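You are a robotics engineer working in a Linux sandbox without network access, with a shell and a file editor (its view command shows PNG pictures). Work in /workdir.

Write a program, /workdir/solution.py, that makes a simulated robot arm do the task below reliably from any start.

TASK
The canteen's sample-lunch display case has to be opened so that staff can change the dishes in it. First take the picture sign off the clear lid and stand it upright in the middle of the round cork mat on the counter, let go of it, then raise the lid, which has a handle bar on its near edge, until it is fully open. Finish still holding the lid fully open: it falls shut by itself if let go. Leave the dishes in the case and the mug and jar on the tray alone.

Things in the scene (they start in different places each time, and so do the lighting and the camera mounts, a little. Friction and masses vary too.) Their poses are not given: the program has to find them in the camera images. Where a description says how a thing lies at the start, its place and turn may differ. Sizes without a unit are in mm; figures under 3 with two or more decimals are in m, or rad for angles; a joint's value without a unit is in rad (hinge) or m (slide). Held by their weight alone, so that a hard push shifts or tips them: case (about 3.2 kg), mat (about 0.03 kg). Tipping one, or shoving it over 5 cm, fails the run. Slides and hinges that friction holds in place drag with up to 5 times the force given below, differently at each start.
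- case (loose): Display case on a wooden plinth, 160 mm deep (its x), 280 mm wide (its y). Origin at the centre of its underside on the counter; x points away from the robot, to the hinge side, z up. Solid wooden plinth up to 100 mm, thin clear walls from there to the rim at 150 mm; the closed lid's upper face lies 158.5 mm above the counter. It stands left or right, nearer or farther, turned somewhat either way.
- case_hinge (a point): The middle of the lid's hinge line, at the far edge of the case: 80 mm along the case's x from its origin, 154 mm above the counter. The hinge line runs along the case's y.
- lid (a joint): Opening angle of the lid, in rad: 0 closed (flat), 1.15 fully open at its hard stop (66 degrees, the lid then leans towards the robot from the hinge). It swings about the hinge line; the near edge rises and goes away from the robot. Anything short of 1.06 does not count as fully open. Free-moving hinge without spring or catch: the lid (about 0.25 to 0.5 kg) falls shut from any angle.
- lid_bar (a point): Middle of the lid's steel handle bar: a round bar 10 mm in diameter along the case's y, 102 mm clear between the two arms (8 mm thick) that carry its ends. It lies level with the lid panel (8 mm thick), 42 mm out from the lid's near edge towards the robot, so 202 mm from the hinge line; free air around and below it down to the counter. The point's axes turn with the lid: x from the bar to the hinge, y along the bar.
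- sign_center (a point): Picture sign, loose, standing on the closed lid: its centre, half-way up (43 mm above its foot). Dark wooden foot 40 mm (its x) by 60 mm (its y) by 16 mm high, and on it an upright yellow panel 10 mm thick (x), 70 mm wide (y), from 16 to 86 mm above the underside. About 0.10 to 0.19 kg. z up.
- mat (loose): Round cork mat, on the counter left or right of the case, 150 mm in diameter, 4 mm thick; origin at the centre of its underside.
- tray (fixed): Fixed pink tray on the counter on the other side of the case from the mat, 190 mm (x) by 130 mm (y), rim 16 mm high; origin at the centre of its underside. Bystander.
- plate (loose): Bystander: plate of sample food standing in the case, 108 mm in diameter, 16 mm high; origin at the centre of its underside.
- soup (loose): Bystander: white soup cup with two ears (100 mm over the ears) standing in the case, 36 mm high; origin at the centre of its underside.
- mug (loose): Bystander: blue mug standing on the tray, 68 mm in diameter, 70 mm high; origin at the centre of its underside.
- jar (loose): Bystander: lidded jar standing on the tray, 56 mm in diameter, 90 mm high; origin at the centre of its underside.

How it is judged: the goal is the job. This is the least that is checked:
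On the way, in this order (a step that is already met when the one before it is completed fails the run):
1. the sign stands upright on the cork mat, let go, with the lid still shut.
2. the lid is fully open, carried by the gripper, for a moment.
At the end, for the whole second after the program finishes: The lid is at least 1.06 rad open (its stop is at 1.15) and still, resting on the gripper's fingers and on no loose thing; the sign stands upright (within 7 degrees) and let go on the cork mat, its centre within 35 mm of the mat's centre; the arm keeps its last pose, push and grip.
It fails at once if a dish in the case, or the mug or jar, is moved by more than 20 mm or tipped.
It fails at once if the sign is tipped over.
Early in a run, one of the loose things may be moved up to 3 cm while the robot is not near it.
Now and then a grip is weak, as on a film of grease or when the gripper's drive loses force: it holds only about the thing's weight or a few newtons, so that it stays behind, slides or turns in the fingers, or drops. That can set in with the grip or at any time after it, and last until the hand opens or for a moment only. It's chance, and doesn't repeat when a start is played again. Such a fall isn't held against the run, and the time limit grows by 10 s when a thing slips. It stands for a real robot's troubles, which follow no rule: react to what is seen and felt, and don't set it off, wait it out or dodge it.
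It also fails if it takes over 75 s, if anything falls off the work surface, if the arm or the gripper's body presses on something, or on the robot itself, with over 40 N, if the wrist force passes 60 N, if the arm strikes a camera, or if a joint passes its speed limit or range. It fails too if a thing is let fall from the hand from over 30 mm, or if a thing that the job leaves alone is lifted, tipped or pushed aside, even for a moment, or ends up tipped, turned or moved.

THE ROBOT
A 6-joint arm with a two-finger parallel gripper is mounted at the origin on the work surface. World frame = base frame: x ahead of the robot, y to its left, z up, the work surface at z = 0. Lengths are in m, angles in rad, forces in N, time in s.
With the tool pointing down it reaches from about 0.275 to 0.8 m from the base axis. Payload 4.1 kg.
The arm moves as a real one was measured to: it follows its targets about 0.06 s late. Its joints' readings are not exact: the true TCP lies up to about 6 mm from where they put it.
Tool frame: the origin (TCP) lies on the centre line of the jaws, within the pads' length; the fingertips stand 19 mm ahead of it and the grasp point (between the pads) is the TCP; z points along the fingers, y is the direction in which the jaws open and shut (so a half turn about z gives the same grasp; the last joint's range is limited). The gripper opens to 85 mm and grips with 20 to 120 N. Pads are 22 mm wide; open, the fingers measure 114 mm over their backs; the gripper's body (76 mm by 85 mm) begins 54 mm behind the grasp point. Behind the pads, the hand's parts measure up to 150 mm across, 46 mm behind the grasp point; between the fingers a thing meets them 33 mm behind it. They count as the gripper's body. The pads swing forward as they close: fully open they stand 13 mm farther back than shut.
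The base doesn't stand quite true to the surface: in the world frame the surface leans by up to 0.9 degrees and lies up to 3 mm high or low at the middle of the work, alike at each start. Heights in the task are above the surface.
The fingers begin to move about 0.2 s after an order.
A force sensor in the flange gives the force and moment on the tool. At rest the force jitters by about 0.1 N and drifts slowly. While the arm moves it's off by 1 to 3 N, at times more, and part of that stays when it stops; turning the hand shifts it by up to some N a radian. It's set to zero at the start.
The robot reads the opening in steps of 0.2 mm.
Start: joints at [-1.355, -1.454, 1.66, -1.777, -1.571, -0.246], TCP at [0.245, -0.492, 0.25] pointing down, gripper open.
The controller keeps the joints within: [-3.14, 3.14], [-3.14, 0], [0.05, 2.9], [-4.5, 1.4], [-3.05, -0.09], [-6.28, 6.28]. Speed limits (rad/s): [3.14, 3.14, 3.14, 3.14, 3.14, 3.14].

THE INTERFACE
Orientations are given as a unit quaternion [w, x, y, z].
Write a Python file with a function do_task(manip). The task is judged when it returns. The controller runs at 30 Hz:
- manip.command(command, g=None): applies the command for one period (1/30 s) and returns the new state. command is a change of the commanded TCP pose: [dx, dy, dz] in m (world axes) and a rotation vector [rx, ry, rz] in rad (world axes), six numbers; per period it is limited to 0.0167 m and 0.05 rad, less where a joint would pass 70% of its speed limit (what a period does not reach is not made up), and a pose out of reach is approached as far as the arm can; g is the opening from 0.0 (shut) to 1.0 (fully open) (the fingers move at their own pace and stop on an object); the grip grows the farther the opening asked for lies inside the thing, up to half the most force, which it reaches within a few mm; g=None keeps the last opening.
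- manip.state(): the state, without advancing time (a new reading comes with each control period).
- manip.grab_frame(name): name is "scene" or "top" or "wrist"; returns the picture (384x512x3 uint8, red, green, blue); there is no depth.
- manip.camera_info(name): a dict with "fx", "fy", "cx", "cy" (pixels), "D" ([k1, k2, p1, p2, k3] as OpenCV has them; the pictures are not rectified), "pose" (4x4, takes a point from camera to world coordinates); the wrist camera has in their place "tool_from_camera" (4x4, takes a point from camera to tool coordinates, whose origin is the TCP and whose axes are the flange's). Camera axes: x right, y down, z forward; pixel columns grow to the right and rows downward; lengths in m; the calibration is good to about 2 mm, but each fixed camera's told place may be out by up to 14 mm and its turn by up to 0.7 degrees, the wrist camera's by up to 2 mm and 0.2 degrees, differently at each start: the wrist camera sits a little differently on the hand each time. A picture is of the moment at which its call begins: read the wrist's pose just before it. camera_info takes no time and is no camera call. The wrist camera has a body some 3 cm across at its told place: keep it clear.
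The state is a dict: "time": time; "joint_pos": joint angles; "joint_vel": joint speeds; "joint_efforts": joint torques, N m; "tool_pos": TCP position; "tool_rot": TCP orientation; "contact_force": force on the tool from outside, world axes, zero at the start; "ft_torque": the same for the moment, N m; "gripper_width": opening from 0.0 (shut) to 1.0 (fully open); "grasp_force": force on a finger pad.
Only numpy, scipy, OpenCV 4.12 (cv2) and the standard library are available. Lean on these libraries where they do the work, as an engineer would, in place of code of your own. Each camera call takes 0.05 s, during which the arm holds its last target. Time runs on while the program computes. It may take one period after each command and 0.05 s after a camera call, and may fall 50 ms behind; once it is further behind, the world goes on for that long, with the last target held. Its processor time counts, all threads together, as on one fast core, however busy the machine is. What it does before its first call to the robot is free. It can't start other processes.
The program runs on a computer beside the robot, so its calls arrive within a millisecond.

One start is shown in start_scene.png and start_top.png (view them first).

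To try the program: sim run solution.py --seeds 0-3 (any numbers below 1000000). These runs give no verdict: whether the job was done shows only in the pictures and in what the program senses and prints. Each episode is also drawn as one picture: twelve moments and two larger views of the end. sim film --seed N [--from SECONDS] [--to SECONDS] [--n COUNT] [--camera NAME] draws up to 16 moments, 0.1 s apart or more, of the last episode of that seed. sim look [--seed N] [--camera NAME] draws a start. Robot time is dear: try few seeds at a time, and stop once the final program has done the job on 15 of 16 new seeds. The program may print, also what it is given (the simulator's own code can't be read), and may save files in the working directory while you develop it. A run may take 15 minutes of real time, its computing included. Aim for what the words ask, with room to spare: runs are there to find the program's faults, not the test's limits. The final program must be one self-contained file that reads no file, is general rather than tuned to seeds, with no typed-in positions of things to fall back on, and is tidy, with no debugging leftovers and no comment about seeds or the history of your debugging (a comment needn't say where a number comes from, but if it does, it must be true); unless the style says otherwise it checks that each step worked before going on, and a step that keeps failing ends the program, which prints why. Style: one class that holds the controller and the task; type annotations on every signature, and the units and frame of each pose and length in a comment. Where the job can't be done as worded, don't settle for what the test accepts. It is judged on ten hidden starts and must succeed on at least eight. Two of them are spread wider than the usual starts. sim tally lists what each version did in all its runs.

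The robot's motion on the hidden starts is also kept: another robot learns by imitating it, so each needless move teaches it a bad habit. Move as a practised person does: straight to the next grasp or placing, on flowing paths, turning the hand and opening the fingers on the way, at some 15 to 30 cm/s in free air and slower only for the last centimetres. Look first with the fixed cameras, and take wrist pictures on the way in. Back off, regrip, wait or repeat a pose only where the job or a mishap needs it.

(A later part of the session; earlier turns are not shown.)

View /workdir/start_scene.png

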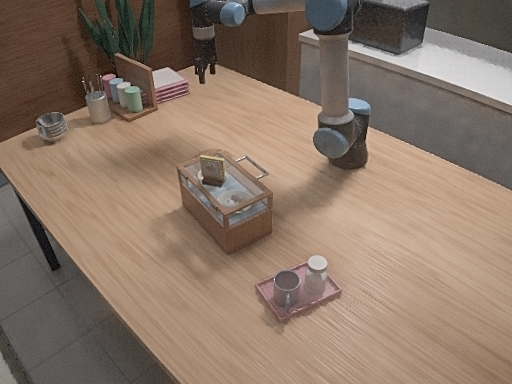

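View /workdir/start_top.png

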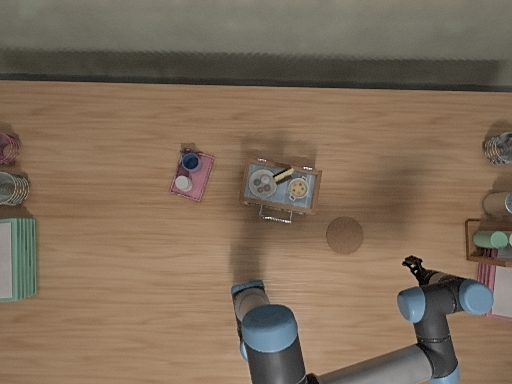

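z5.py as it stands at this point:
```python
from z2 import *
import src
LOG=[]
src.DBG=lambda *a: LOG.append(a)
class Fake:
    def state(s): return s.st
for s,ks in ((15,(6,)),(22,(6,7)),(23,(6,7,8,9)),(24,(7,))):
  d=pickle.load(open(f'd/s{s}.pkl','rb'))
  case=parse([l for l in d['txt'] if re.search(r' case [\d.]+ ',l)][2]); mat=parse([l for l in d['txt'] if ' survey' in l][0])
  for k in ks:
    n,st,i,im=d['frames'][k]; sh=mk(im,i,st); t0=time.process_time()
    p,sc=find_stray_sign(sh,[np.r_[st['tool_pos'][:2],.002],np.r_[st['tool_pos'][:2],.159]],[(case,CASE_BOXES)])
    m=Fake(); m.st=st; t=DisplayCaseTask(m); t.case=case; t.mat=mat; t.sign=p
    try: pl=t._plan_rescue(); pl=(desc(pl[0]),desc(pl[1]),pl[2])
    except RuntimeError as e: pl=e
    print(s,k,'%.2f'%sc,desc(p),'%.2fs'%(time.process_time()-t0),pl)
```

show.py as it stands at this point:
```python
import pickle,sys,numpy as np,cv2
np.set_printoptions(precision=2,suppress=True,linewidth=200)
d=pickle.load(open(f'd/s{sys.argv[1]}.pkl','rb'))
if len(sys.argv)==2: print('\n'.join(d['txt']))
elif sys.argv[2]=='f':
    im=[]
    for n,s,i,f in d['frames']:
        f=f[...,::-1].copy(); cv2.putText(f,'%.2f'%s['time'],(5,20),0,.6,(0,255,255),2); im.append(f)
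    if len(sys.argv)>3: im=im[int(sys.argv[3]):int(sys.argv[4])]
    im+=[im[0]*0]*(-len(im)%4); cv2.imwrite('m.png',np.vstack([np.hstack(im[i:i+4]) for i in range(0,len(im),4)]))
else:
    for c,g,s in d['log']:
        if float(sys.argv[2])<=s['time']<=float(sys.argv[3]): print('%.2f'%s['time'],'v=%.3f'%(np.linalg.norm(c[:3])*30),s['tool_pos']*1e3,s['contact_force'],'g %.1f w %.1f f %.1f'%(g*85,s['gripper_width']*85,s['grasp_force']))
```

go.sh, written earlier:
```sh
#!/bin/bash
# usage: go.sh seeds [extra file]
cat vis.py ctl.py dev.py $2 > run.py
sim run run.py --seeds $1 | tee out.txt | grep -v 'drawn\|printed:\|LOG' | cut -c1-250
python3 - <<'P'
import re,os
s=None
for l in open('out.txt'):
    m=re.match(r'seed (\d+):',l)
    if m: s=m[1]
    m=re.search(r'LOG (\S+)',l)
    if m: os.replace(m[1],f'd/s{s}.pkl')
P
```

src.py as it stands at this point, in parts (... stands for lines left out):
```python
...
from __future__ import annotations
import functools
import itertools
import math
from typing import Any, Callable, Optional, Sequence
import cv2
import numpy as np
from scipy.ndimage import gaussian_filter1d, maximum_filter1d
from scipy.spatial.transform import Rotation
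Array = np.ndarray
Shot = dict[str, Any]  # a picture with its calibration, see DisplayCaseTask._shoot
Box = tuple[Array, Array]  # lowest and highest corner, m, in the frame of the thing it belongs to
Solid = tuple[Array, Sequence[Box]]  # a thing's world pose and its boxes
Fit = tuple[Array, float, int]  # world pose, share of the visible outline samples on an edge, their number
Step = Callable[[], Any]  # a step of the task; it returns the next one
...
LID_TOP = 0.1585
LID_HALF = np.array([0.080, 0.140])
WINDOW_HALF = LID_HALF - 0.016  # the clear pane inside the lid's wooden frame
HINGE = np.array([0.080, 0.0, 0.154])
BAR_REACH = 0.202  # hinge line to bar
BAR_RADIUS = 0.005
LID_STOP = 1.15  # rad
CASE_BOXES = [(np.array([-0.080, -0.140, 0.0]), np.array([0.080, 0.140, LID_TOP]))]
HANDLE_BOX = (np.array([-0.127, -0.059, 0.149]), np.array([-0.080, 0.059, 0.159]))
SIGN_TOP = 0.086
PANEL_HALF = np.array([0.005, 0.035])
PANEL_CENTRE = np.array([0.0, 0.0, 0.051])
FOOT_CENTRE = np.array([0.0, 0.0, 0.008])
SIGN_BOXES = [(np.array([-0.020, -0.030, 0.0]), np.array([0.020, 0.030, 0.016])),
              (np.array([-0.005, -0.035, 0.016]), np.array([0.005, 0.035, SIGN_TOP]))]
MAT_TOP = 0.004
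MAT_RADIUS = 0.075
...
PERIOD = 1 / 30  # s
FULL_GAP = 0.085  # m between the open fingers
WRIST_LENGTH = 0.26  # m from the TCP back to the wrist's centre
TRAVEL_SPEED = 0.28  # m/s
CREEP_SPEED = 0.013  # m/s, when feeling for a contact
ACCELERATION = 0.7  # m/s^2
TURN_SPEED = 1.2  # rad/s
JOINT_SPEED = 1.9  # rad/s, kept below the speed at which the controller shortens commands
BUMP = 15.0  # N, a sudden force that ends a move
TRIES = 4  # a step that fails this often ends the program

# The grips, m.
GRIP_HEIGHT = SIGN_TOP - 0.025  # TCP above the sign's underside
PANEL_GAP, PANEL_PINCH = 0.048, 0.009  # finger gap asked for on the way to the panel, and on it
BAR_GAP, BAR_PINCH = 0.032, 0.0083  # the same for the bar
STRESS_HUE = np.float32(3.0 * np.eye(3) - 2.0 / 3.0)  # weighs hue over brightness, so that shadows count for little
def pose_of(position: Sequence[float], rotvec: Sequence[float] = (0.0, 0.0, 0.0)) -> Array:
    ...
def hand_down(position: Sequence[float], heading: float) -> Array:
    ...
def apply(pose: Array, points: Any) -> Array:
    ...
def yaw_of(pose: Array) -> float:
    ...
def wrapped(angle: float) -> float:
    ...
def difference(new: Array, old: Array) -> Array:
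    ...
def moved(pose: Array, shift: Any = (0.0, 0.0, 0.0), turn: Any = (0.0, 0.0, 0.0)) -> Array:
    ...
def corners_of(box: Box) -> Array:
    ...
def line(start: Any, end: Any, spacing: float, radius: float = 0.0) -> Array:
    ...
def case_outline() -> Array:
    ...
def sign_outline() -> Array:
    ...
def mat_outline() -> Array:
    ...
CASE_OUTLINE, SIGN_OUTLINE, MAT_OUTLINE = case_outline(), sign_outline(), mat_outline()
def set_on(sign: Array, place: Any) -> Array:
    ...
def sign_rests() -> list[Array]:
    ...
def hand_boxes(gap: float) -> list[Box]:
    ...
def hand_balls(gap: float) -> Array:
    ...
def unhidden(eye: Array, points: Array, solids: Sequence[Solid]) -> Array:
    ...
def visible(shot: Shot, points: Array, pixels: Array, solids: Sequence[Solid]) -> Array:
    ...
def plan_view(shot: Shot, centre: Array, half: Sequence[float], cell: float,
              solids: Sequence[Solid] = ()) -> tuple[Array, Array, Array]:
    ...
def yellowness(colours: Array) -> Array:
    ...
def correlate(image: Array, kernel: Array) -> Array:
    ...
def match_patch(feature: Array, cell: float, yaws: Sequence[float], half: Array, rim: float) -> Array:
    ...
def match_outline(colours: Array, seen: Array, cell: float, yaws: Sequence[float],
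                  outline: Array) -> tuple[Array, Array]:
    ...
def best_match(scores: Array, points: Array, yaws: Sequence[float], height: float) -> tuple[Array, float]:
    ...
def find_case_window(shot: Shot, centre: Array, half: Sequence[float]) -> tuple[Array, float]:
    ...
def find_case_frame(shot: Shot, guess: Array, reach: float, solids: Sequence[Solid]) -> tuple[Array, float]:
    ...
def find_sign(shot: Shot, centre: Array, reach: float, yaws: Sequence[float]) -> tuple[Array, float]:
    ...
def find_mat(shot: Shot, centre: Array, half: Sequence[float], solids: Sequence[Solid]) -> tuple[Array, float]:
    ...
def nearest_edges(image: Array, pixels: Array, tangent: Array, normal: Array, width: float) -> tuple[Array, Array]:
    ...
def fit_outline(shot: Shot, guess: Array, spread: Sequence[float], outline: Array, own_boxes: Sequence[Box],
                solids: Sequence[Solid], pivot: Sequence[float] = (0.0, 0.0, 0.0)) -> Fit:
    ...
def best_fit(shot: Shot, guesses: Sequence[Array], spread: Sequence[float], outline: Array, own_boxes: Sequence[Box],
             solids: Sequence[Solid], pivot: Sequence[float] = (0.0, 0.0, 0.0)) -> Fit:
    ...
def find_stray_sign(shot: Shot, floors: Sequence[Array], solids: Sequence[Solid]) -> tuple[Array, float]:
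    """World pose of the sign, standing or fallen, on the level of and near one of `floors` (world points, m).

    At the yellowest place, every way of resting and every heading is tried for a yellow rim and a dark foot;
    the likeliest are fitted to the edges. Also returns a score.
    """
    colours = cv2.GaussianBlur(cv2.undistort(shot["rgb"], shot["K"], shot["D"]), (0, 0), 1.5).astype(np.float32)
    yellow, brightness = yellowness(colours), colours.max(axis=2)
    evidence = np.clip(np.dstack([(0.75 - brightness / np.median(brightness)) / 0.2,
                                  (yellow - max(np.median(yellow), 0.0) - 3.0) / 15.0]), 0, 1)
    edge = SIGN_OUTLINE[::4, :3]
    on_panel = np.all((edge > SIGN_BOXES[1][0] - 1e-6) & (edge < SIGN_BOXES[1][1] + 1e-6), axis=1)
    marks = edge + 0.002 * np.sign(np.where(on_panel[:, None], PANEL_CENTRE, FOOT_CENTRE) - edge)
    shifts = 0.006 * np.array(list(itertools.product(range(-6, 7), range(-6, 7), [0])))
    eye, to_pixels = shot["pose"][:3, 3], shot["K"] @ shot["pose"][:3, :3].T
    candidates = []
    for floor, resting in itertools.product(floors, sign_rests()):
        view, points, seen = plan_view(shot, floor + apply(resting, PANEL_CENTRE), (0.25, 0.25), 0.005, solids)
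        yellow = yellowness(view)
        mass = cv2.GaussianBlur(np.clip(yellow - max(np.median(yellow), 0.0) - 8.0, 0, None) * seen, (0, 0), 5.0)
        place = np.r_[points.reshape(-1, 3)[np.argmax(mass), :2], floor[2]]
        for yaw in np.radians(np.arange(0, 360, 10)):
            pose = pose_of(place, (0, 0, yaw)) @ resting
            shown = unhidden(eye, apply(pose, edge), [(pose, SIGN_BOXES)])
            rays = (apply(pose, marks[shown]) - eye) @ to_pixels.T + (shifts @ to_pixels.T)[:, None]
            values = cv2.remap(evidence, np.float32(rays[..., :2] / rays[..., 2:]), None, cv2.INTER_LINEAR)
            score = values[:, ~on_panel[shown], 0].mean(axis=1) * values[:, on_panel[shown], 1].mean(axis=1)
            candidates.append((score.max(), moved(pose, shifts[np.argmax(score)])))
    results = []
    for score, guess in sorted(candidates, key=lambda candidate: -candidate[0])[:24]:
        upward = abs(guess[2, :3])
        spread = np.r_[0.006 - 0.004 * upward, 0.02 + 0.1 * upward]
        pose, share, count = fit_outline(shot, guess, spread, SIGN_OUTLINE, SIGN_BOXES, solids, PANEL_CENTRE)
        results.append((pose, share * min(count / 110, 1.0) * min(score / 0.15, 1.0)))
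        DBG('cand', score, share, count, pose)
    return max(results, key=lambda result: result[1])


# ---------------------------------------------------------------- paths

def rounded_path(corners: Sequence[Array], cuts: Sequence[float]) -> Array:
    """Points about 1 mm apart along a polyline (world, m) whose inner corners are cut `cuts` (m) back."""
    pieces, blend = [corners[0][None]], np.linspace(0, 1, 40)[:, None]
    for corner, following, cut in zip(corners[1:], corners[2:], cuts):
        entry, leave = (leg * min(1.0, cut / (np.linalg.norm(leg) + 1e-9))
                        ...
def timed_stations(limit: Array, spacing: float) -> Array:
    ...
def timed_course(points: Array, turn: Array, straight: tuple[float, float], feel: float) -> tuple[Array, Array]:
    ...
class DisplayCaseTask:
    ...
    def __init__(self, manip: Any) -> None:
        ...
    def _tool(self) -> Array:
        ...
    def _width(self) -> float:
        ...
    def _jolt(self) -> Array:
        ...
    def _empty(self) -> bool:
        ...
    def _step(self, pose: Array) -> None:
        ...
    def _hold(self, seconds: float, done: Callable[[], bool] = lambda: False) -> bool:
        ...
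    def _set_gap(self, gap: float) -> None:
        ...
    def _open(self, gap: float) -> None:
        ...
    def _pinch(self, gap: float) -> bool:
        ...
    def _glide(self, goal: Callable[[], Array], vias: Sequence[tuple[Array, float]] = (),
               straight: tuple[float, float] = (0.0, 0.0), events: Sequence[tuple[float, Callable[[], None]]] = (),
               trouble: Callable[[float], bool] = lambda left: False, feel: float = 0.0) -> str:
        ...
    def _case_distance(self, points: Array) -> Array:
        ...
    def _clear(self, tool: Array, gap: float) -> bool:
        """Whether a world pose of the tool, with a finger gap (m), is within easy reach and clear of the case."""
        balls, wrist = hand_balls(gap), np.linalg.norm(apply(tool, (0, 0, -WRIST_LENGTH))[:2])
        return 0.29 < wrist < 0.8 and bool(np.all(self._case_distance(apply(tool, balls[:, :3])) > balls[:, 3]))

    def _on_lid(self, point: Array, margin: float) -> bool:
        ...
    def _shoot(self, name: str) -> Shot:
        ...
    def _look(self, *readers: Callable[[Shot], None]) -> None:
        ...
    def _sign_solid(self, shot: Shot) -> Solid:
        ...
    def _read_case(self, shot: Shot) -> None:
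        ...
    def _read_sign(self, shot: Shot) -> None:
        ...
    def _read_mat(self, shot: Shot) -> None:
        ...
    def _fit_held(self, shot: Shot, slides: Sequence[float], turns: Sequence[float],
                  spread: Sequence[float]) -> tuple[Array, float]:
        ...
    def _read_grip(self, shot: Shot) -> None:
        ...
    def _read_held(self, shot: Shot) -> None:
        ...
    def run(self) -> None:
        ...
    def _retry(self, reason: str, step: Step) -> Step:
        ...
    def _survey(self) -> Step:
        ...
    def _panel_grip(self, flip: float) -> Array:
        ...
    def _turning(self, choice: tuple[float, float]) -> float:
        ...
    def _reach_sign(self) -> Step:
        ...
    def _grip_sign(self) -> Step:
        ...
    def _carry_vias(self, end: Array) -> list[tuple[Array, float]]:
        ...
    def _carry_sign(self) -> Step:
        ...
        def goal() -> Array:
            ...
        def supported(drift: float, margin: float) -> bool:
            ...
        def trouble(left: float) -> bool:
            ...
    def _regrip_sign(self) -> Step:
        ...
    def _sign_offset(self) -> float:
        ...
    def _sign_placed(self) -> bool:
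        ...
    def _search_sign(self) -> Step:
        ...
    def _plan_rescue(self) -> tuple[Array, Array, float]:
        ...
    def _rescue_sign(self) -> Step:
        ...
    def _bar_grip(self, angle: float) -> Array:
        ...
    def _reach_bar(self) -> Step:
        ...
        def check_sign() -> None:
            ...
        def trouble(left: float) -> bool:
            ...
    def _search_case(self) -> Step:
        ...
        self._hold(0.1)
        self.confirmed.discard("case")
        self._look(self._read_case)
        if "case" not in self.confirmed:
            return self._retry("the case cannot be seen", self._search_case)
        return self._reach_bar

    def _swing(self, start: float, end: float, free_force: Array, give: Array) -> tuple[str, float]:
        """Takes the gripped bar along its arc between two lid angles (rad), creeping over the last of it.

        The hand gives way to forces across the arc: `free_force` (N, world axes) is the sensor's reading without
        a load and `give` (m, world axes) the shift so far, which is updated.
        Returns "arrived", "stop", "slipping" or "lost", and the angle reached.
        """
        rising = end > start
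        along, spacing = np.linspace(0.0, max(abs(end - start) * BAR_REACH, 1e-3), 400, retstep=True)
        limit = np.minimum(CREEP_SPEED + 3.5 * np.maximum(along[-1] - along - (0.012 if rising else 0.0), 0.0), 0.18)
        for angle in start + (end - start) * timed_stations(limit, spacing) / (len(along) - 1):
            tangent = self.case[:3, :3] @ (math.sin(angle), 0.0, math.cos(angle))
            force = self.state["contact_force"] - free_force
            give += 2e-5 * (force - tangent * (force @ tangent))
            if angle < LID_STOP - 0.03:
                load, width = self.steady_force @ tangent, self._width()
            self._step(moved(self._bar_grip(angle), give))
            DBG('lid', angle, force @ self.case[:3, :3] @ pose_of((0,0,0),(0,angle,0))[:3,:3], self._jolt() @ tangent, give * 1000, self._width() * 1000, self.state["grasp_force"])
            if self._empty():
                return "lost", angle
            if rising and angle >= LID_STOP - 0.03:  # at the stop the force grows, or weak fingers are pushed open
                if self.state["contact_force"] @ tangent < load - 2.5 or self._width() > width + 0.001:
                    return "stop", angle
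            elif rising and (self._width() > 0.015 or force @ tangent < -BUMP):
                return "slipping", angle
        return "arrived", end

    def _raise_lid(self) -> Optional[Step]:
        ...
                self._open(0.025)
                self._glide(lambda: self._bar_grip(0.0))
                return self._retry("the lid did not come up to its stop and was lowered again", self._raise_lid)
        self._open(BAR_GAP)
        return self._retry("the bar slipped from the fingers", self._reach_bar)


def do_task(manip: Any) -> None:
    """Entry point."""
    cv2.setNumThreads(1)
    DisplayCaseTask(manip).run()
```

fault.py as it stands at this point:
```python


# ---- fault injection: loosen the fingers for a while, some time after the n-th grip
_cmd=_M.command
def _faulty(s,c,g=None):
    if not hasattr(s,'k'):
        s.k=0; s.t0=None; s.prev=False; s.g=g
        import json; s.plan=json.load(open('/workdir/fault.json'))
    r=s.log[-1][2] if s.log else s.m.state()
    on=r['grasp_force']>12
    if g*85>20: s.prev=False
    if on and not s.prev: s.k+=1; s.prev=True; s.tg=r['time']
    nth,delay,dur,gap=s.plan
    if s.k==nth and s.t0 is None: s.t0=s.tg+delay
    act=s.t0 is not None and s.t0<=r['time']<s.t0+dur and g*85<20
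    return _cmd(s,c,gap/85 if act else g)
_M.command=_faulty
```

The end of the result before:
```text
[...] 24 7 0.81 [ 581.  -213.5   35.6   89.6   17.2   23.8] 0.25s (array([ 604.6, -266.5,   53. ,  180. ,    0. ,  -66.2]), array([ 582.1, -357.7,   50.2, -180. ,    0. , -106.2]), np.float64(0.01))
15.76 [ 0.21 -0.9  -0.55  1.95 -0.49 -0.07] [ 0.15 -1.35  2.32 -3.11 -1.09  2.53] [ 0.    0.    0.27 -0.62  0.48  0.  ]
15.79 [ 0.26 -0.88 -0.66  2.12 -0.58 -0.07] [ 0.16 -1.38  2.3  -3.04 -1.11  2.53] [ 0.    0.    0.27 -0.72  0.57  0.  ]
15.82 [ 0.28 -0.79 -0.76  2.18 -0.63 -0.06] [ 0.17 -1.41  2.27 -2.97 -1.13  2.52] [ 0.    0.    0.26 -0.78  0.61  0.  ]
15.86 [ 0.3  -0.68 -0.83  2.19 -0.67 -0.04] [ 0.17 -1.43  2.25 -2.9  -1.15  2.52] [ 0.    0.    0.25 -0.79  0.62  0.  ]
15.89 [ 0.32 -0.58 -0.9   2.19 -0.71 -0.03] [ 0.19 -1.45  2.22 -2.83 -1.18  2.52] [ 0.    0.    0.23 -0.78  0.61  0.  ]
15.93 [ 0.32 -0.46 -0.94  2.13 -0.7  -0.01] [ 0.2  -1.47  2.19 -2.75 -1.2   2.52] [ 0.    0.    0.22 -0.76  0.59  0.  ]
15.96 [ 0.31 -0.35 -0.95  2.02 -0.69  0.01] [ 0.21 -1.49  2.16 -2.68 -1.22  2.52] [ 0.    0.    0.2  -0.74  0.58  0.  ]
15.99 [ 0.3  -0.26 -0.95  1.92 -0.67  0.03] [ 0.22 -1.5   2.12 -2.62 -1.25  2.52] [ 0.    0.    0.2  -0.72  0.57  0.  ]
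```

```bash
cd /workdir; python3 - <<'E'
s=open('src.py').read()
def rep(a,b):
    global s
    assert s.count(a)==1,(s.count(a),a); s=s.replace(a,b)
a=s.index("    results = []\n    for score, guess in sorted(candidates"); b=s.index("# ---------------------------------------------------------------- paths")
s=s[:a]+'''    nudges = 0.003 * np.array([(0, 0, 0), (1, 0, 0), (-1, 0, 0), (0, 1, 0), (0, -1, 0)])
    for kept, tries in ((24, 1), (5, 5)):
        likeliest, candidates = sorted(candidates, key=lambda candidate: -candidate[0])[:kept], []
        for _, colour, guess in likeliest:
            upward = abs(guess[2, :3])
            spread = np.r_[0.006 - 0.004 * upward, 0.02 + 0.1 * upward]
            pose, share, count = best_fit(shot, [moved(guess, nudge) for nudge in nudges[:tries]], spread,
                                          SIGN_OUTLINE, SIGN_BOXES, solids, PANEL_CENTRE)
            candidates.append((share * min(count / 110, 1.0) * min(colour / 0.15, 1.0), colour, pose))
    score, _, pose = max(candidates, key=lambda candidate: candidate[0])
    return pose, score


'''+s[b:]
rep("""            score = values[:, ~on_panel[shown], 0].mean(axis=1) * values[:, on_panel[shown], 1].mean(axis=1)
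            candidates.append((score.max(), moved(pose, shifts[np.argmax(score)])))""","""            match = values[:, ~on_panel[shown], 0].mean(axis=1) * values[:, on_panel[shown], 1].mean(axis=1)
            candidates.append((match.max(), match.max(), moved(pose, shifts[np.argmax(match)])))""")
rep("    candidates = []\n","    candidates = []  # score so far, colour match, world pose\n")
rep("0.29 < wrist < 0.8 ","0.29 < wrist < 0.84 ")
rep("JOINT_SPEED = 1.9 ","JOINT_SPEED = 1.75 ")
open('src.py','w').write(s)
E
python3 z5.py | cut -c1-70
echo '[1,0.9,0.25,10.5]' > fault.json; ./go.sh 23-24 fault.py; for s in 23 24; do echo == $s; python3 show.py $s | grep  'STEP\|stray\|rescue\|carry'; done
echo '[2,0.35,0.4,40]' > fault.json; ./go.sh 26 fault.py;  python3 show.py 26 | grep -v 'cand' | tail -n +28 | awk '!/ lid /|| NR%5==0'
cat > fault2.py <<'E'

_rb=DisplayCaseTask._reach_bar
def _reach_bar(s):
    if not hasattr(s,'x'): s.x=1; s.case=s.case@pose_of((0.025,0.012,0),(0,0,0.05))
    return _rb(s)
DisplayCaseTask._reach_bar=_reach_bar
E
./go.sh 27 fault2.py;  python3 show.py 27 | grep -v ' lid ' | tail -n +25
```

```text
15 6 0.87 [569.  240.1   0.7  -0.   -0.8  46.1] 0.40s (array([ 568.4, 
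22 6 0.91 [ 559.   173.2   35.9   89.5   -0.3 -178.1] 0.37s (array([55
22 7 0.94 [507.5 364.8   1.4  -0.    0.4 142.7] 0.40s (array([ 507.1, 
23 6 0.60 [483.4 -38.    2.   -0.2   0.1 137.7] 0.34s the sign lies wh
23 7 0.53 [ 451.9 -104.8  193.8   89.7    0.9  120. ] 0.35s (array([ 5
23 8 0.57 [480.7 -36.2   2.   -0.2   0.1 137.9] 0.35s the sign lies wh
23 9 0.50 [ 452.7 -100.8  193.4   89.5    1.   118.8] 0.36s (array([ 5
24 7 0.86 [ 580.8 -213.2   34.1   89.4   17.    24. ] 0.38s (array([ 6
seed 23: ran (19.96 s, 0.34 s of it while the program computed)
  peaks (forces smoothed over 0.04 s; joint_speed as a share of its limit): {'wrist_N': 8.55, 'joint_speed': 0.44}
    At 5.5 s the sign fell from the fingers.
    Done: the sign stands 3 mm from the mat's centre, and the lid is held at its stop, felt at 1.16 rad.
seed 24: ran (26.02 s, 0.67 s of it while the program computed)
  peaks (forces smoothed over 0.04 s; joint_speed as a share of its limit): {'wrist_N': 11.0, 'joint_speed': 0.7}
    At 5.2 s the sign fell from the fingers.
    At 6.5 s the sign has fallen over or stands against the case.
    Done: the sign stands 7 mm from the mat's centre, and the lid is held at its stop, felt at 1.16 rad.
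2 run
== 23
0.00 STEP _survey
0.00 STEP _reach_sign
3.68 STEP _grip_sign
4.02 STEP _carry_sign
5.52 carry halted [480.6 -127.8 264.5 180.0 0.0 42.6] [481.5 -126.1 264.5 180.0 0.0 42.1]
5.52 STEP _search_sign
6.78 stray 0.945 [506.2 -59.0 156.4 0.0 0.3 119.6]
6.78 STEP _reach_sign
8.54 STEP _grip_sign
8.88 STEP _carry_sign
12.43 carry touched [426.9 -279.5 65.9 -180.0 -0.0 70.0] [427.1 -279.7 65.7 180.0 0.0 70.0]
12.76 STEP _reach_bar
15.82 STEP _raise_lid
== 24
0.00 STEP _survey
0.00 STEP _reach_sign
3.37 STEP _grip_sign
3.70 STEP _carry_sign
5.20 carry halted [585.0 -302.3 255.6 180.0 0.0 -76.7] [584.8 -301.0 256.0 180.0 0.0 -76.7]
5.20 STEP _search_sign
6.50 stray 0.818 [584.3 -218.4 34.7 89.1 16.8 33.8]
6.50 STEP _rescue_sign
6.50 rescue [616.7 -266.5 52.5 179.8 44.6 -56.3] [577.9 -380.0 59.4 -179.8 -44.6 -36.3] 0.010
16.48 rescue put touched [577.8 -379.9 60.7 -179.7 -44.6 -36.3]
17.02 STEP _search_sign
19.18 stray 0.983 [589.6 -387.3 4.4 -0.2 0.1 54.0]
19.18 STEP _reach_bar
21.88 STEP _raise_lid
seed 26: ran (15.04 s, 0.09 s of it while the program computed)
  peaks (forces smoothed over 0.04 s; joint_speed as a share of its limit): {'wrist_N': 9.46, 'joint_speed': 0.52}
    Done: the sign stands 4 mm from the mat's centre, and the lid is held at its stop, felt at 1.16 rad.
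1 run
10.29 case 0.721 136 [556.4 -89.8 -0.4 -0.1 0.1 -17.9]
10.88 STEP _raise_lid
11.21 lid 0.006 [3.2 0.3 4.5] -3.995 [0.1 -0.0 -0.0] 8.923 26.370
11.38 lid 0.073 [3.4 -1.0 -4.1] -4.850 [0.8 -0.3 -0.0] 8.923 26.701
11.54 lid 0.212 [-8.7 -1.4 -4.8] -1.417 [0.5 -0.3 0.0] 8.923 27.097
11.71 lid 0.361 [-3.3 -1.2 -4.4] 0.270 [-0.2 -0.2 0.2] 8.923 26.743
11.88 lid 0.509 [-6.1 -1.3 -3.4] 0.889 [-0.7 -0.1 0.5] 8.923 26.285
12.04 lid 0.658 [-5.8 -1.5 -3.9] -0.977 [-1.1 -0.1 0.7] 8.923 26.052
12.21 lid 0.806 [-0.9 -2.0 -3.1] -0.503 [-1.4 -0.2 1.0] 8.923 26.069
12.38 lid 0.945 [-5.5 -2.3 -4.3] 1.227 [-1.8 -0.4 1.3] 8.761 25.376
12.54 lid 1.035 [-2.3 -2.3 -1.8] 1.913 [-1.9 -0.6 1.5] 8.761 25.410
12.71 lid 1.086 [-5.3 -1.8 -2.5] 0.344 [-2.1 -0.7 1.7] 8.761 25.187
12.88 lid 1.114 [-3.4 -1.1 -2.3] 0.190 [-2.3 -0.8 1.9] 8.761 25.060
13.04 lid 1.129 [-2.4 -0.9 -1.8] 0.205 [-2.3 -0.9 2.0] 8.761 25.092
13.21 lid 1.140 [-0.5 -0.2 -2.5] -0.084 [-2.3 -0.9 2.0] 8.761 25.039
13.38 lid 1.151 [0.3 -0.5 -2.7] 0.116 [-2.4 -0.9 2.1] 8.761 24.990
13.51 stop stop 1.160
13.74 end [-1.7 -0.5 -1.6] 8.761 25.200
seed 27: ran (17.49 s, 0.09 s of it while the program computed)
  peaks (forces smoothed over 0.04 s; joint_speed as a share of its limit): {'wrist_N': 6.71, 'joint_speed': 0.49}
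    At 9.7 s the bar is not where it was seen.
    Done: the sign stands 1 mm from the mat's centre, and the lid is held at its stop, felt at 1.16 rad.
1 run
8.09 mat 0.229 0.723 112 [547.7 -450.4 1.2 -0.0 0.0 -0.0]
9.22 case 0.375 96 [629.4 -106.0 -4.2 -0.0 0.1 10.5]
9.47 case 0.296 152 [629.1 -107.5 -2.9 -0.0 0.0 10.5]
9.72 STEP _search_case
11.46 case acquire 0.483
11.46 case 0.698 159 [611.2 -120.6 0.3 -0.0 -0.0 8.1]
11.46 STEP _reach_bar
11.46 lean 0.611 -1.000 [0.0 -1.7 0.0]
12.18 case 0.620 137 [610.8 -120.5 1.1 -0.0 -0.0 8.0]
12.49 case 0.758 132 [612.0 -121.1 -0.5 0.0 -0.0 8.0]
12.81 case 0.853 136 [612.7 -120.9 -0.8 0.0 -0.1 7.9]
13.39 STEP _raise_lid
15.96 stop stop 1.155
16.19 end [-1.6 -0.0 -2.0] 8.923 26.063
```

```bash
cd /workdir; sed -i "s/if on and not s.prev:/if on and g*85<20 and not s.prev:/" fault.py
echo '[2,0.3,0.4,40]' > fault.json; ./go.sh 26 fault.py;  python3 show.py 26 | grep -v 'cand' | tail -n +28 | awk '!/ lid /|| NR%5==0'
cat > fault3.py <<'E'

_cs=DisplayCaseTask._carry_sign
def _carry_sign(s):
    if hasattr(s,'x'): return _cs(s)
    s.x=1
    rel=apply(np.linalg.inv(s.case),s.mat[:3,3]); sd=np.sign(rel[1])
    toward=s.case[1,3]>0
    place=apply(s.case,(-0.02,sd*(0.29 if toward else 0.2),0.006))
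    yaw=yaw_of(s.case)+math.pi/2
    if abs(wrapped(yaw-yaw_of(s.target@s.held)))>math.pi/2: yaw+=math.pi
    P=moved(pose_of(place,(0,0,yaw)),turn=s.case[:3,0]*0.62*sd*(1 if toward else -1))
    g=moved(P,(0,0,0.012))@np.linalg.inv(s.held)
    s._glide(lambda:g,[(s.target[:3,3]+(0,0,.06),.02),(np.r_[g[:2,3],.28],.05)],(0.04,0.1))
    s._open(0.07); s._hold(.3); DBG('staged',toward)
    return s._search_sign
DisplayCaseTask._carry_sign=_carry_sign
E
./go.sh 28-29 fault3.py;for s in 28 29; do echo == $s; python3 show.py $s | grep  'STEP\|stray\|rescue\|carry\|staged'; done
```

```text
seed 26: stopped at 12.52 s: the force at the wrist passed 60 N (12.52 s, 0.08 s of it while the program computed)
  peaks (forces smoothed over 0.04 s; joint_speed as a share of its limit): {'wrist_N': 60.58, 'joint_speed': 0.52}
1 run
10.28 case 0.889 135 [560.9 -90.5 -3.5 0.1 0.0 -18.0]
10.87 STEP _raise_lid
11.20 lid 0.006 [1.2 0.3 -0.8] -3.151 [0.0 0.0 -0.0] 8.923 28.205
11.37 lid 0.073 [2.3 -0.4 -4.0] -2.730 [0.3 -0.1 -0.0] 8.923 28.286
11.53 lid 0.212 [-5.1 -0.6 -4.7] -0.216 [0.1 -0.1 0.0] 8.923 28.494
11.67 stop slipping 0.331
11.83 lid 0.310 [0.1 0.2 -0.5] 1.180 [-0.2 0.0 0.1] 39.748 0.430
12.00 lid 0.211 [-0.2 -0.2 1.1] 0.325 [-0.2 0.1 0.1] 40.072 0.361
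12.17 lid 0.110 [-11.1 -0.1 -2.8] -1.259 [-1.1 0.4 0.3] 16.873 4.402
12.33 lid 0.053 [5.0 0.8 -0.6] 0.505 [-1.3 0.5 0.3] 8.761 22.593
12.50 lid 0.022 [-32.9 1.2 63.7] 34.975 [-3.2 1.2 0.3] 8.761 28.564
seed 28: ran (26.27 s, 0.64 s of it while the program computed)
  peaks (forces smoothed over 0.04 s; joint_speed as a share of its limit): {'wrist_N': 7.39, 'joint_speed': 0.51}
    At 9.6 s the sign has fallen over or stands against the case.
    Done: the sign stands 1 mm from the mat's centre, and the lid is held at its stop, felt at 1.16 rad.
seed 29: ran (25.32 s, 0.65 s of it while the program computed)
  peaks (forces smoothed over 0.04 s; joint_speed as a share of its limit): {'wrist_N': 9.2, 'joint_speed': 0.5}
    At 9.0 s the sign has fallen over or stands against the case.
    Done: the sign stands 4 mm from the mat's centre, and the lid is held at its stop, felt at 1.16 rad.
2 run
== 28
0.00 STEP _survey
0.00 STEP _reach_sign
3.63 STEP _grip_sign
3.93 STEP _carry_sign
7.68 staged False
7.68 STEP _search_sign
9.55 stray 0.958 [619.3 -228.3 1.3 -0.1 -0.3 94.2]
9.55 STEP _rescue_sign
9.55 rescue [619.2 -228.6 62.3 -180.0 0.1 -85.8] [572.5 -384.8 59.7 180.0 -0.1 -85.8] 0.070
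17.24 rescue put touched [572.4 -384.9 67.2 180.0 -0.2 -85.8]
17.71 STEP _search_sign
19.41 stray 0.976 [571.3 -386.0 2.4 -0.0 -0.2 94.0]
19.41 STEP _reach_bar
22.18 STEP _raise_lid
== 29
0.00 STEP _survey
0.00 STEP _reach_sign
3.17 STEP _grip_sign
3.50 STEP _carry_sign
7.12 staged False
7.12 STEP _search_sign
8.98 stray 0.910 [596.5 -266.9 1.7 -0.3 0.0 -93.3]
8.98 STEP _rescue_sign
8.98 rescue [596.8 -267.0 62.7 179.9 0.0 -93.3] [501.8 -386.6 60.0 -179.9 -0.0 -93.3] 0.070
16.43 rescue put touched [501.7 -386.6 70.6 -179.9 -0.0 -93.3]
16.89 STEP _search_sign
18.56 stray 0.987 [500.8 -383.6 2.6 0.1 0.1 87.0]
18.56 STEP _reach_bar
21.18 STEP _raise_lid
```

```bash
cd /workdir; python3 - <<'E'
s=open('src.py').read()
a=s.index("    def _swing("); b=s.index("def do_task")
s=s[:a]+'''    def _lid_axes(self, angle: float) -> Array:
        """The lid's axes at an angle (rad) as columns, in world axes: bar to hinge, along the bar, along the arc."""
        return (self.case @ pose_of((0, 0, 0), (0, angle, 0)))[:3, :3]

    def _swing_up(self, free_force: Array) -> tuple[str, float]:
        """Takes the gripped bar up its arc, giving way to forces across it, and creeps on until the stop is felt.

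        `free_force` (N, world axes) is the sensor's reading without a load.
        Returns "stop", "lost" or "stuck", and the lid angle (rad) reached.
        """
        angles, spacing = np.linspace(0.0, LID_STOP + 0.04, 400, retstep=True)
        limit = np.clip(CREEP_SPEED + 3.5 * BAR_REACH * (LID_STOP - 0.02 - angles), CREEP_SPEED, 0.18)
        give = np.zeros(3)  # m, lid's axes
        for angle in timed_stations(limit, BAR_REACH * spacing) * spacing:
            axes, near_stop = self._lid_axes(angle), angle > LID_STOP - 0.05
            if not near_stop:
                usual_load, usual_width = (free_force - self.steady_force) @ axes[:, 2], self._width()
            self._step(moved(self._bar_grip(angle), axes @ give))
            force = (self.state["contact_force"] - free_force) @ axes
            give[:2] += 2e-5 * force[:2]
            DBG('lid', angle, force, usual_load, give * 1000, self._width() * 1000, self.state["grasp_force"])
            if self._empty():
                return "lost", angle
            if near_stop and (-force[2] > min(usual_load + 2.5, 6.5) or self._width() > usual_width + 0.001):
                return "stop", angle  # the load has grown, or weak fingers are being pushed open
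            if self._width() > 0.016 or -force[2] > BUMP or np.linalg.norm(force) > 2 * BUMP:
                break
        return "stuck", angle

    def _swing_down(self, angle: float) -> None:
        """Lets the lid down from an angle (rad) on the lower finger, the jaws loose so that they cannot press it."""
        self.gap = 0.02
        offset = difference(self.target, self._bar_grip(angle))[:3]  # m, world axes
        self._hold(0.25)
        angles = np.linspace(angle, 0.0, 200)
        limit = np.minimum(0.03 + 2.0 * BAR_REACH * angles, 0.15)
        for station in timed_stations(limit, BAR_REACH * max(angle, 0.005) / 199):
            share = 1.0 - station / 199
            self._step(moved(self._bar_grip(angle * share), offset * share))
            if np.linalg.norm(self._jolt()) > BUMP:
                self._step(self._tool())
                return

    def _raise_lid(self) -> Optional[Step]:
        """Grips the bar and swings the lid up until its stop is felt."""
        free_force = self.steady_force.copy()
        if not self._pinch(BAR_PINCH):
            if self._empty():
                return self._retry("the fingers missed the bar", self._search_case)
            self._open(0.025)
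            return self._retry("the grip on the bar is weak", self._raise_lid)
        outcome, angle = self._swing_up(free_force)
        DBG('stop', outcome, angle)
        if outcome == "stop":  # ease off, so as not to lean on the case
            self._step(moved(self._tool(), -0.0007 * self._lid_axes(angle)[:, 2]))
            self._hold(0.2)
            DBG('end', (self.state["contact_force"] - free_force) @ self._lid_axes(angle), self._width()*1000, self.state["grasp_force"])
            if not self._empty():
                print(f"Done: the sign stands {1000 * self._sign_offset():.0f} mm from the mat's centre, "
                      f"and the lid is held at its stop, felt at {angle:.2f} rad.")
                return None
        if outcome == "stuck":
            self._swing_down(angle)
        self._open(BAR_GAP)
        return self._retry("the lid did not come up with the hand", self._reach_bar)


'''+s[b:]
open('src.py','w').write(s)
E
echo '[2,0.3,0.4,40]' > fault.json; ./go.sh 26 fault.py;  python3 show.py 26 | grep -v 'cand' | tail -n +28 | awk '!/ lid /|| NR%8==0'
echo '[2,0.0,0.7,75]' > fault.json; ./go.sh 30 fault.py;  python3 show.py 30 | grep -v 'cand' | tail -n +28 | awk '!/ lid /|| NR%8==0'
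sed -i 's/0.62\*sd/1.2*sd/; s/moved(P,(0,0,0.012))/moved(P,(0,0,0.03))/; s/else 0.2)/else 0.22)/; s/0.29 if/0.30 if/' fault3.py
sed -i 's/    g=moved(P.*/    P=moved(pose_of(place,(0,0,yaw)),turn=s.case[:3,0]*0.95*sd*(1 if toward else -1)); g=moved(P,(0,0,0.024))@np.linalg.inv(s.held)/; s/s._open(0.07); s._hold(.3)/s._open(0.085); s._hold(.5)/' fault3.py
for s in 29 0; do ./go.sh $s fault3.py; python3 show.py $s | grep  'STEP\|stray\|rescue\|carry\|staged'; done
```

```text
seed 26: ran (18.76 s, 0.09 s of it while the program computed)
  peaks (forces smoothed over 0.04 s; joint_speed as a share of its limit): {'wrist_N': 15.29, 'joint_speed': 0.52}
    At 13.3 s the lid did not come up with the hand.
    Done: the sign stands 4 mm from the mat's centre, and the lid is held at its stop, felt at 1.15 rad.
1 run
10.29 case 0.721 136 [556.4 -89.8 -0.4 -0.1 0.1 -17.9]
10.88 STEP _raise_lid
11.31 lid 0.035 [5.6 -0.7 -3.9] -1.693 [0.8 -0.0 0.0] 8.923 26.520
11.57 lid 0.242 [-10.7 -0.7 -3.4] 2.661 [0.2 -0.2 0.0] 8.923 27.191
11.68 stop stuck 0.331
13.31 STEP _reach_bar
13.31 lean 0.611 -1.000 [0.0 -0.6 0.0]
13.34 case 0.646 99 [562.1 -91.3 1.2 -0.1 0.2 -17.9]
13.62 case 0.784 111 [564.2 -91.5 0.7 -0.1 0.2 -18.0]
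14.07 case 0.932 132 [565.1 -92.1 -1.3 -0.1 0.2 -18.0]
14.69 STEP _raise_lid
15.09 lid 0.035 [5.8 -0.4 -3.6] -2.535 [0.8 -0.0 0.0] 8.923 27.447
15.36 lid 0.242 [-8.6 -0.9 -5.2] 2.377 [0.2 -0.2 0.0] 8.923 27.989
15.62 lid 0.479 [-6.3 -0.7 -3.7] 3.731 [-0.9 -0.3 0.0] 8.923 27.354
15.89 lid 0.717 [-3.2 -1.1 -3.8] 4.351 [-1.8 -0.5 0.0] 8.923 26.855
16.16 lid 0.945 [-6.0 -1.8 -4.4] 4.539 [-2.5 -0.7 0.0] 8.923 26.994
16.43 lid 1.068 [-2.0 -1.5 -2.5] 3.179 [-2.9 -1.0 0.0] 8.923 26.412
16.69 lid 1.117 [-0.8 -0.4 -3.0] 2.942 [-3.1 -1.2 0.0] 8.923 26.043
16.96 lid 1.138 [-0.6 -0.6 -3.1] 2.942 [-3.2 -1.3 0.0] 8.923 26.015
17.23 lid 1.155 [-2.5 -0.4 -7.4] 2.942 [-3.3 -1.3 0.0] 8.923 26.310
17.23 stop stop 1.155
17.46 end [-9.3 -1.5 -1.2] 8.923 26.870
seed 30: ran (17.67 s, 0.07 s of it while the program computed)
  peaks (forces smoothed over 0.04 s; joint_speed as a share of its limit): {'wrist_N': 9.11, 'joint_speed': 0.35}
    At 12.3 s the lid did not come up with the hand.
    Done: the sign stands 0 mm from the mat's centre, and the lid is held at its stop, felt at 1.15 rad.
1 run
10.54 case 0.866 134 [597.9 37.5 -0.4 -0.0 -0.2 -2.0]
11.12 STEP _raise_lid
11.56 lid 0.035 [4.1 -0.5 -3.4] -1.197 [0.6 -0.1 0.0] 8.923 26.976
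11.62 stop stuck 0.073
12.26 STEP _reach_bar
12.26 lean 0.611 -1.000 [0.0 -0.9 0.0]
12.29 case 0.947 113 [602.9 37.0 -1.9 -0.0 -0.1 -2.1]
12.47 case 0.973 112 [602.8 37.0 -2.0 -0.0 -0.1 -2.1]
12.96 case 0.789 133 [600.2 36.7 -0.1 -0.1 -0.1 -2.0]
13.57 STEP _raise_lid
14.04 lid 0.052 [3.2 -0.6 -4.0] -0.011 [0.7 -0.0 0.0] 8.923 26.961
14.31 lid 0.272 [-5.1 -0.0 -4.3] 2.540 [0.1 -0.1 0.0] 8.923 27.006
14.57 lid 0.509 [-5.1 -1.3 -3.1] 3.479 [-0.5 -0.2 0.0] 8.923 26.739
14.84 lid 0.747 [-0.6 -0.0 -2.7] 3.537 [-0.8 -0.4 0.0] 8.923 26.030
15.11 lid 0.968 [-1.9 -1.9 -1.5] 3.000 [-1.2 -0.6 0.0] 8.923 25.630
15.38 lid 1.077 [-0.4 -1.5 -2.5] 2.385 [-1.3 -1.0 0.0] 8.761 25.494
15.64 lid 1.120 [-1.2 -0.7 -1.9] 2.441 [-1.4 -1.1 0.0] 8.761 25.442
15.91 lid 1.140 [0.3 -1.0 -2.0] 2.441 [-1.6 -1.2 0.0] 8.761 25.327
16.14 stop stop 1.155
16.38 end [-1.5 -0.5 -1.1] 8.761 25.472
seed 29: ran (23.16 s, 0.33 s of it while the program computed)
  peaks (forces smoothed over 0.04 s; joint_speed as a share of its limit): {'wrist_N': 8.38, 'joint_speed': 0.5}
    Done: the sign stands 0 mm from the mat's centre, and the lid is held at its stop, felt at 1.15 rad.
1 run
0.00 STEP _survey
0.00 STEP _reach_sign
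3.14 STEP _grip_sign
3.48 STEP _carry_sign
7.56 staged False
7.56 STEP _search_sign
9.69 stray 0.984 [593.6 -292.2 1.9 -0.2 0.1 -92.3]
9.69 STEP _reach_sign
11.74 STEP _grip_sign
12.07 STEP _carry_sign
15.96 carry touched [503.0 -388.6 66.2 -180.0 -0.0 85.8] [503.1 -388.7 66.1 180.0 0.0 85.8]
16.29 STEP _reach_bar
19.16 STEP _raise_lid
seed 0: stopped at 6.64 s: the arm or the gripper's body pressed on something with over 40 N (arm wrist1 on lid_c3) (6.64 s, 0.08 s of it while the program computed)
  peaks (forces smoothed over 0.04 s; joint_speed as a share of its limit): {'wrist_N': 33.81, 'joint_speed': 0.43}
1 run
0.00 STEP _survey
0.00 STEP _reach_sign
3.95 STEP _grip_sign
4.28 STEP _carry_sign
```

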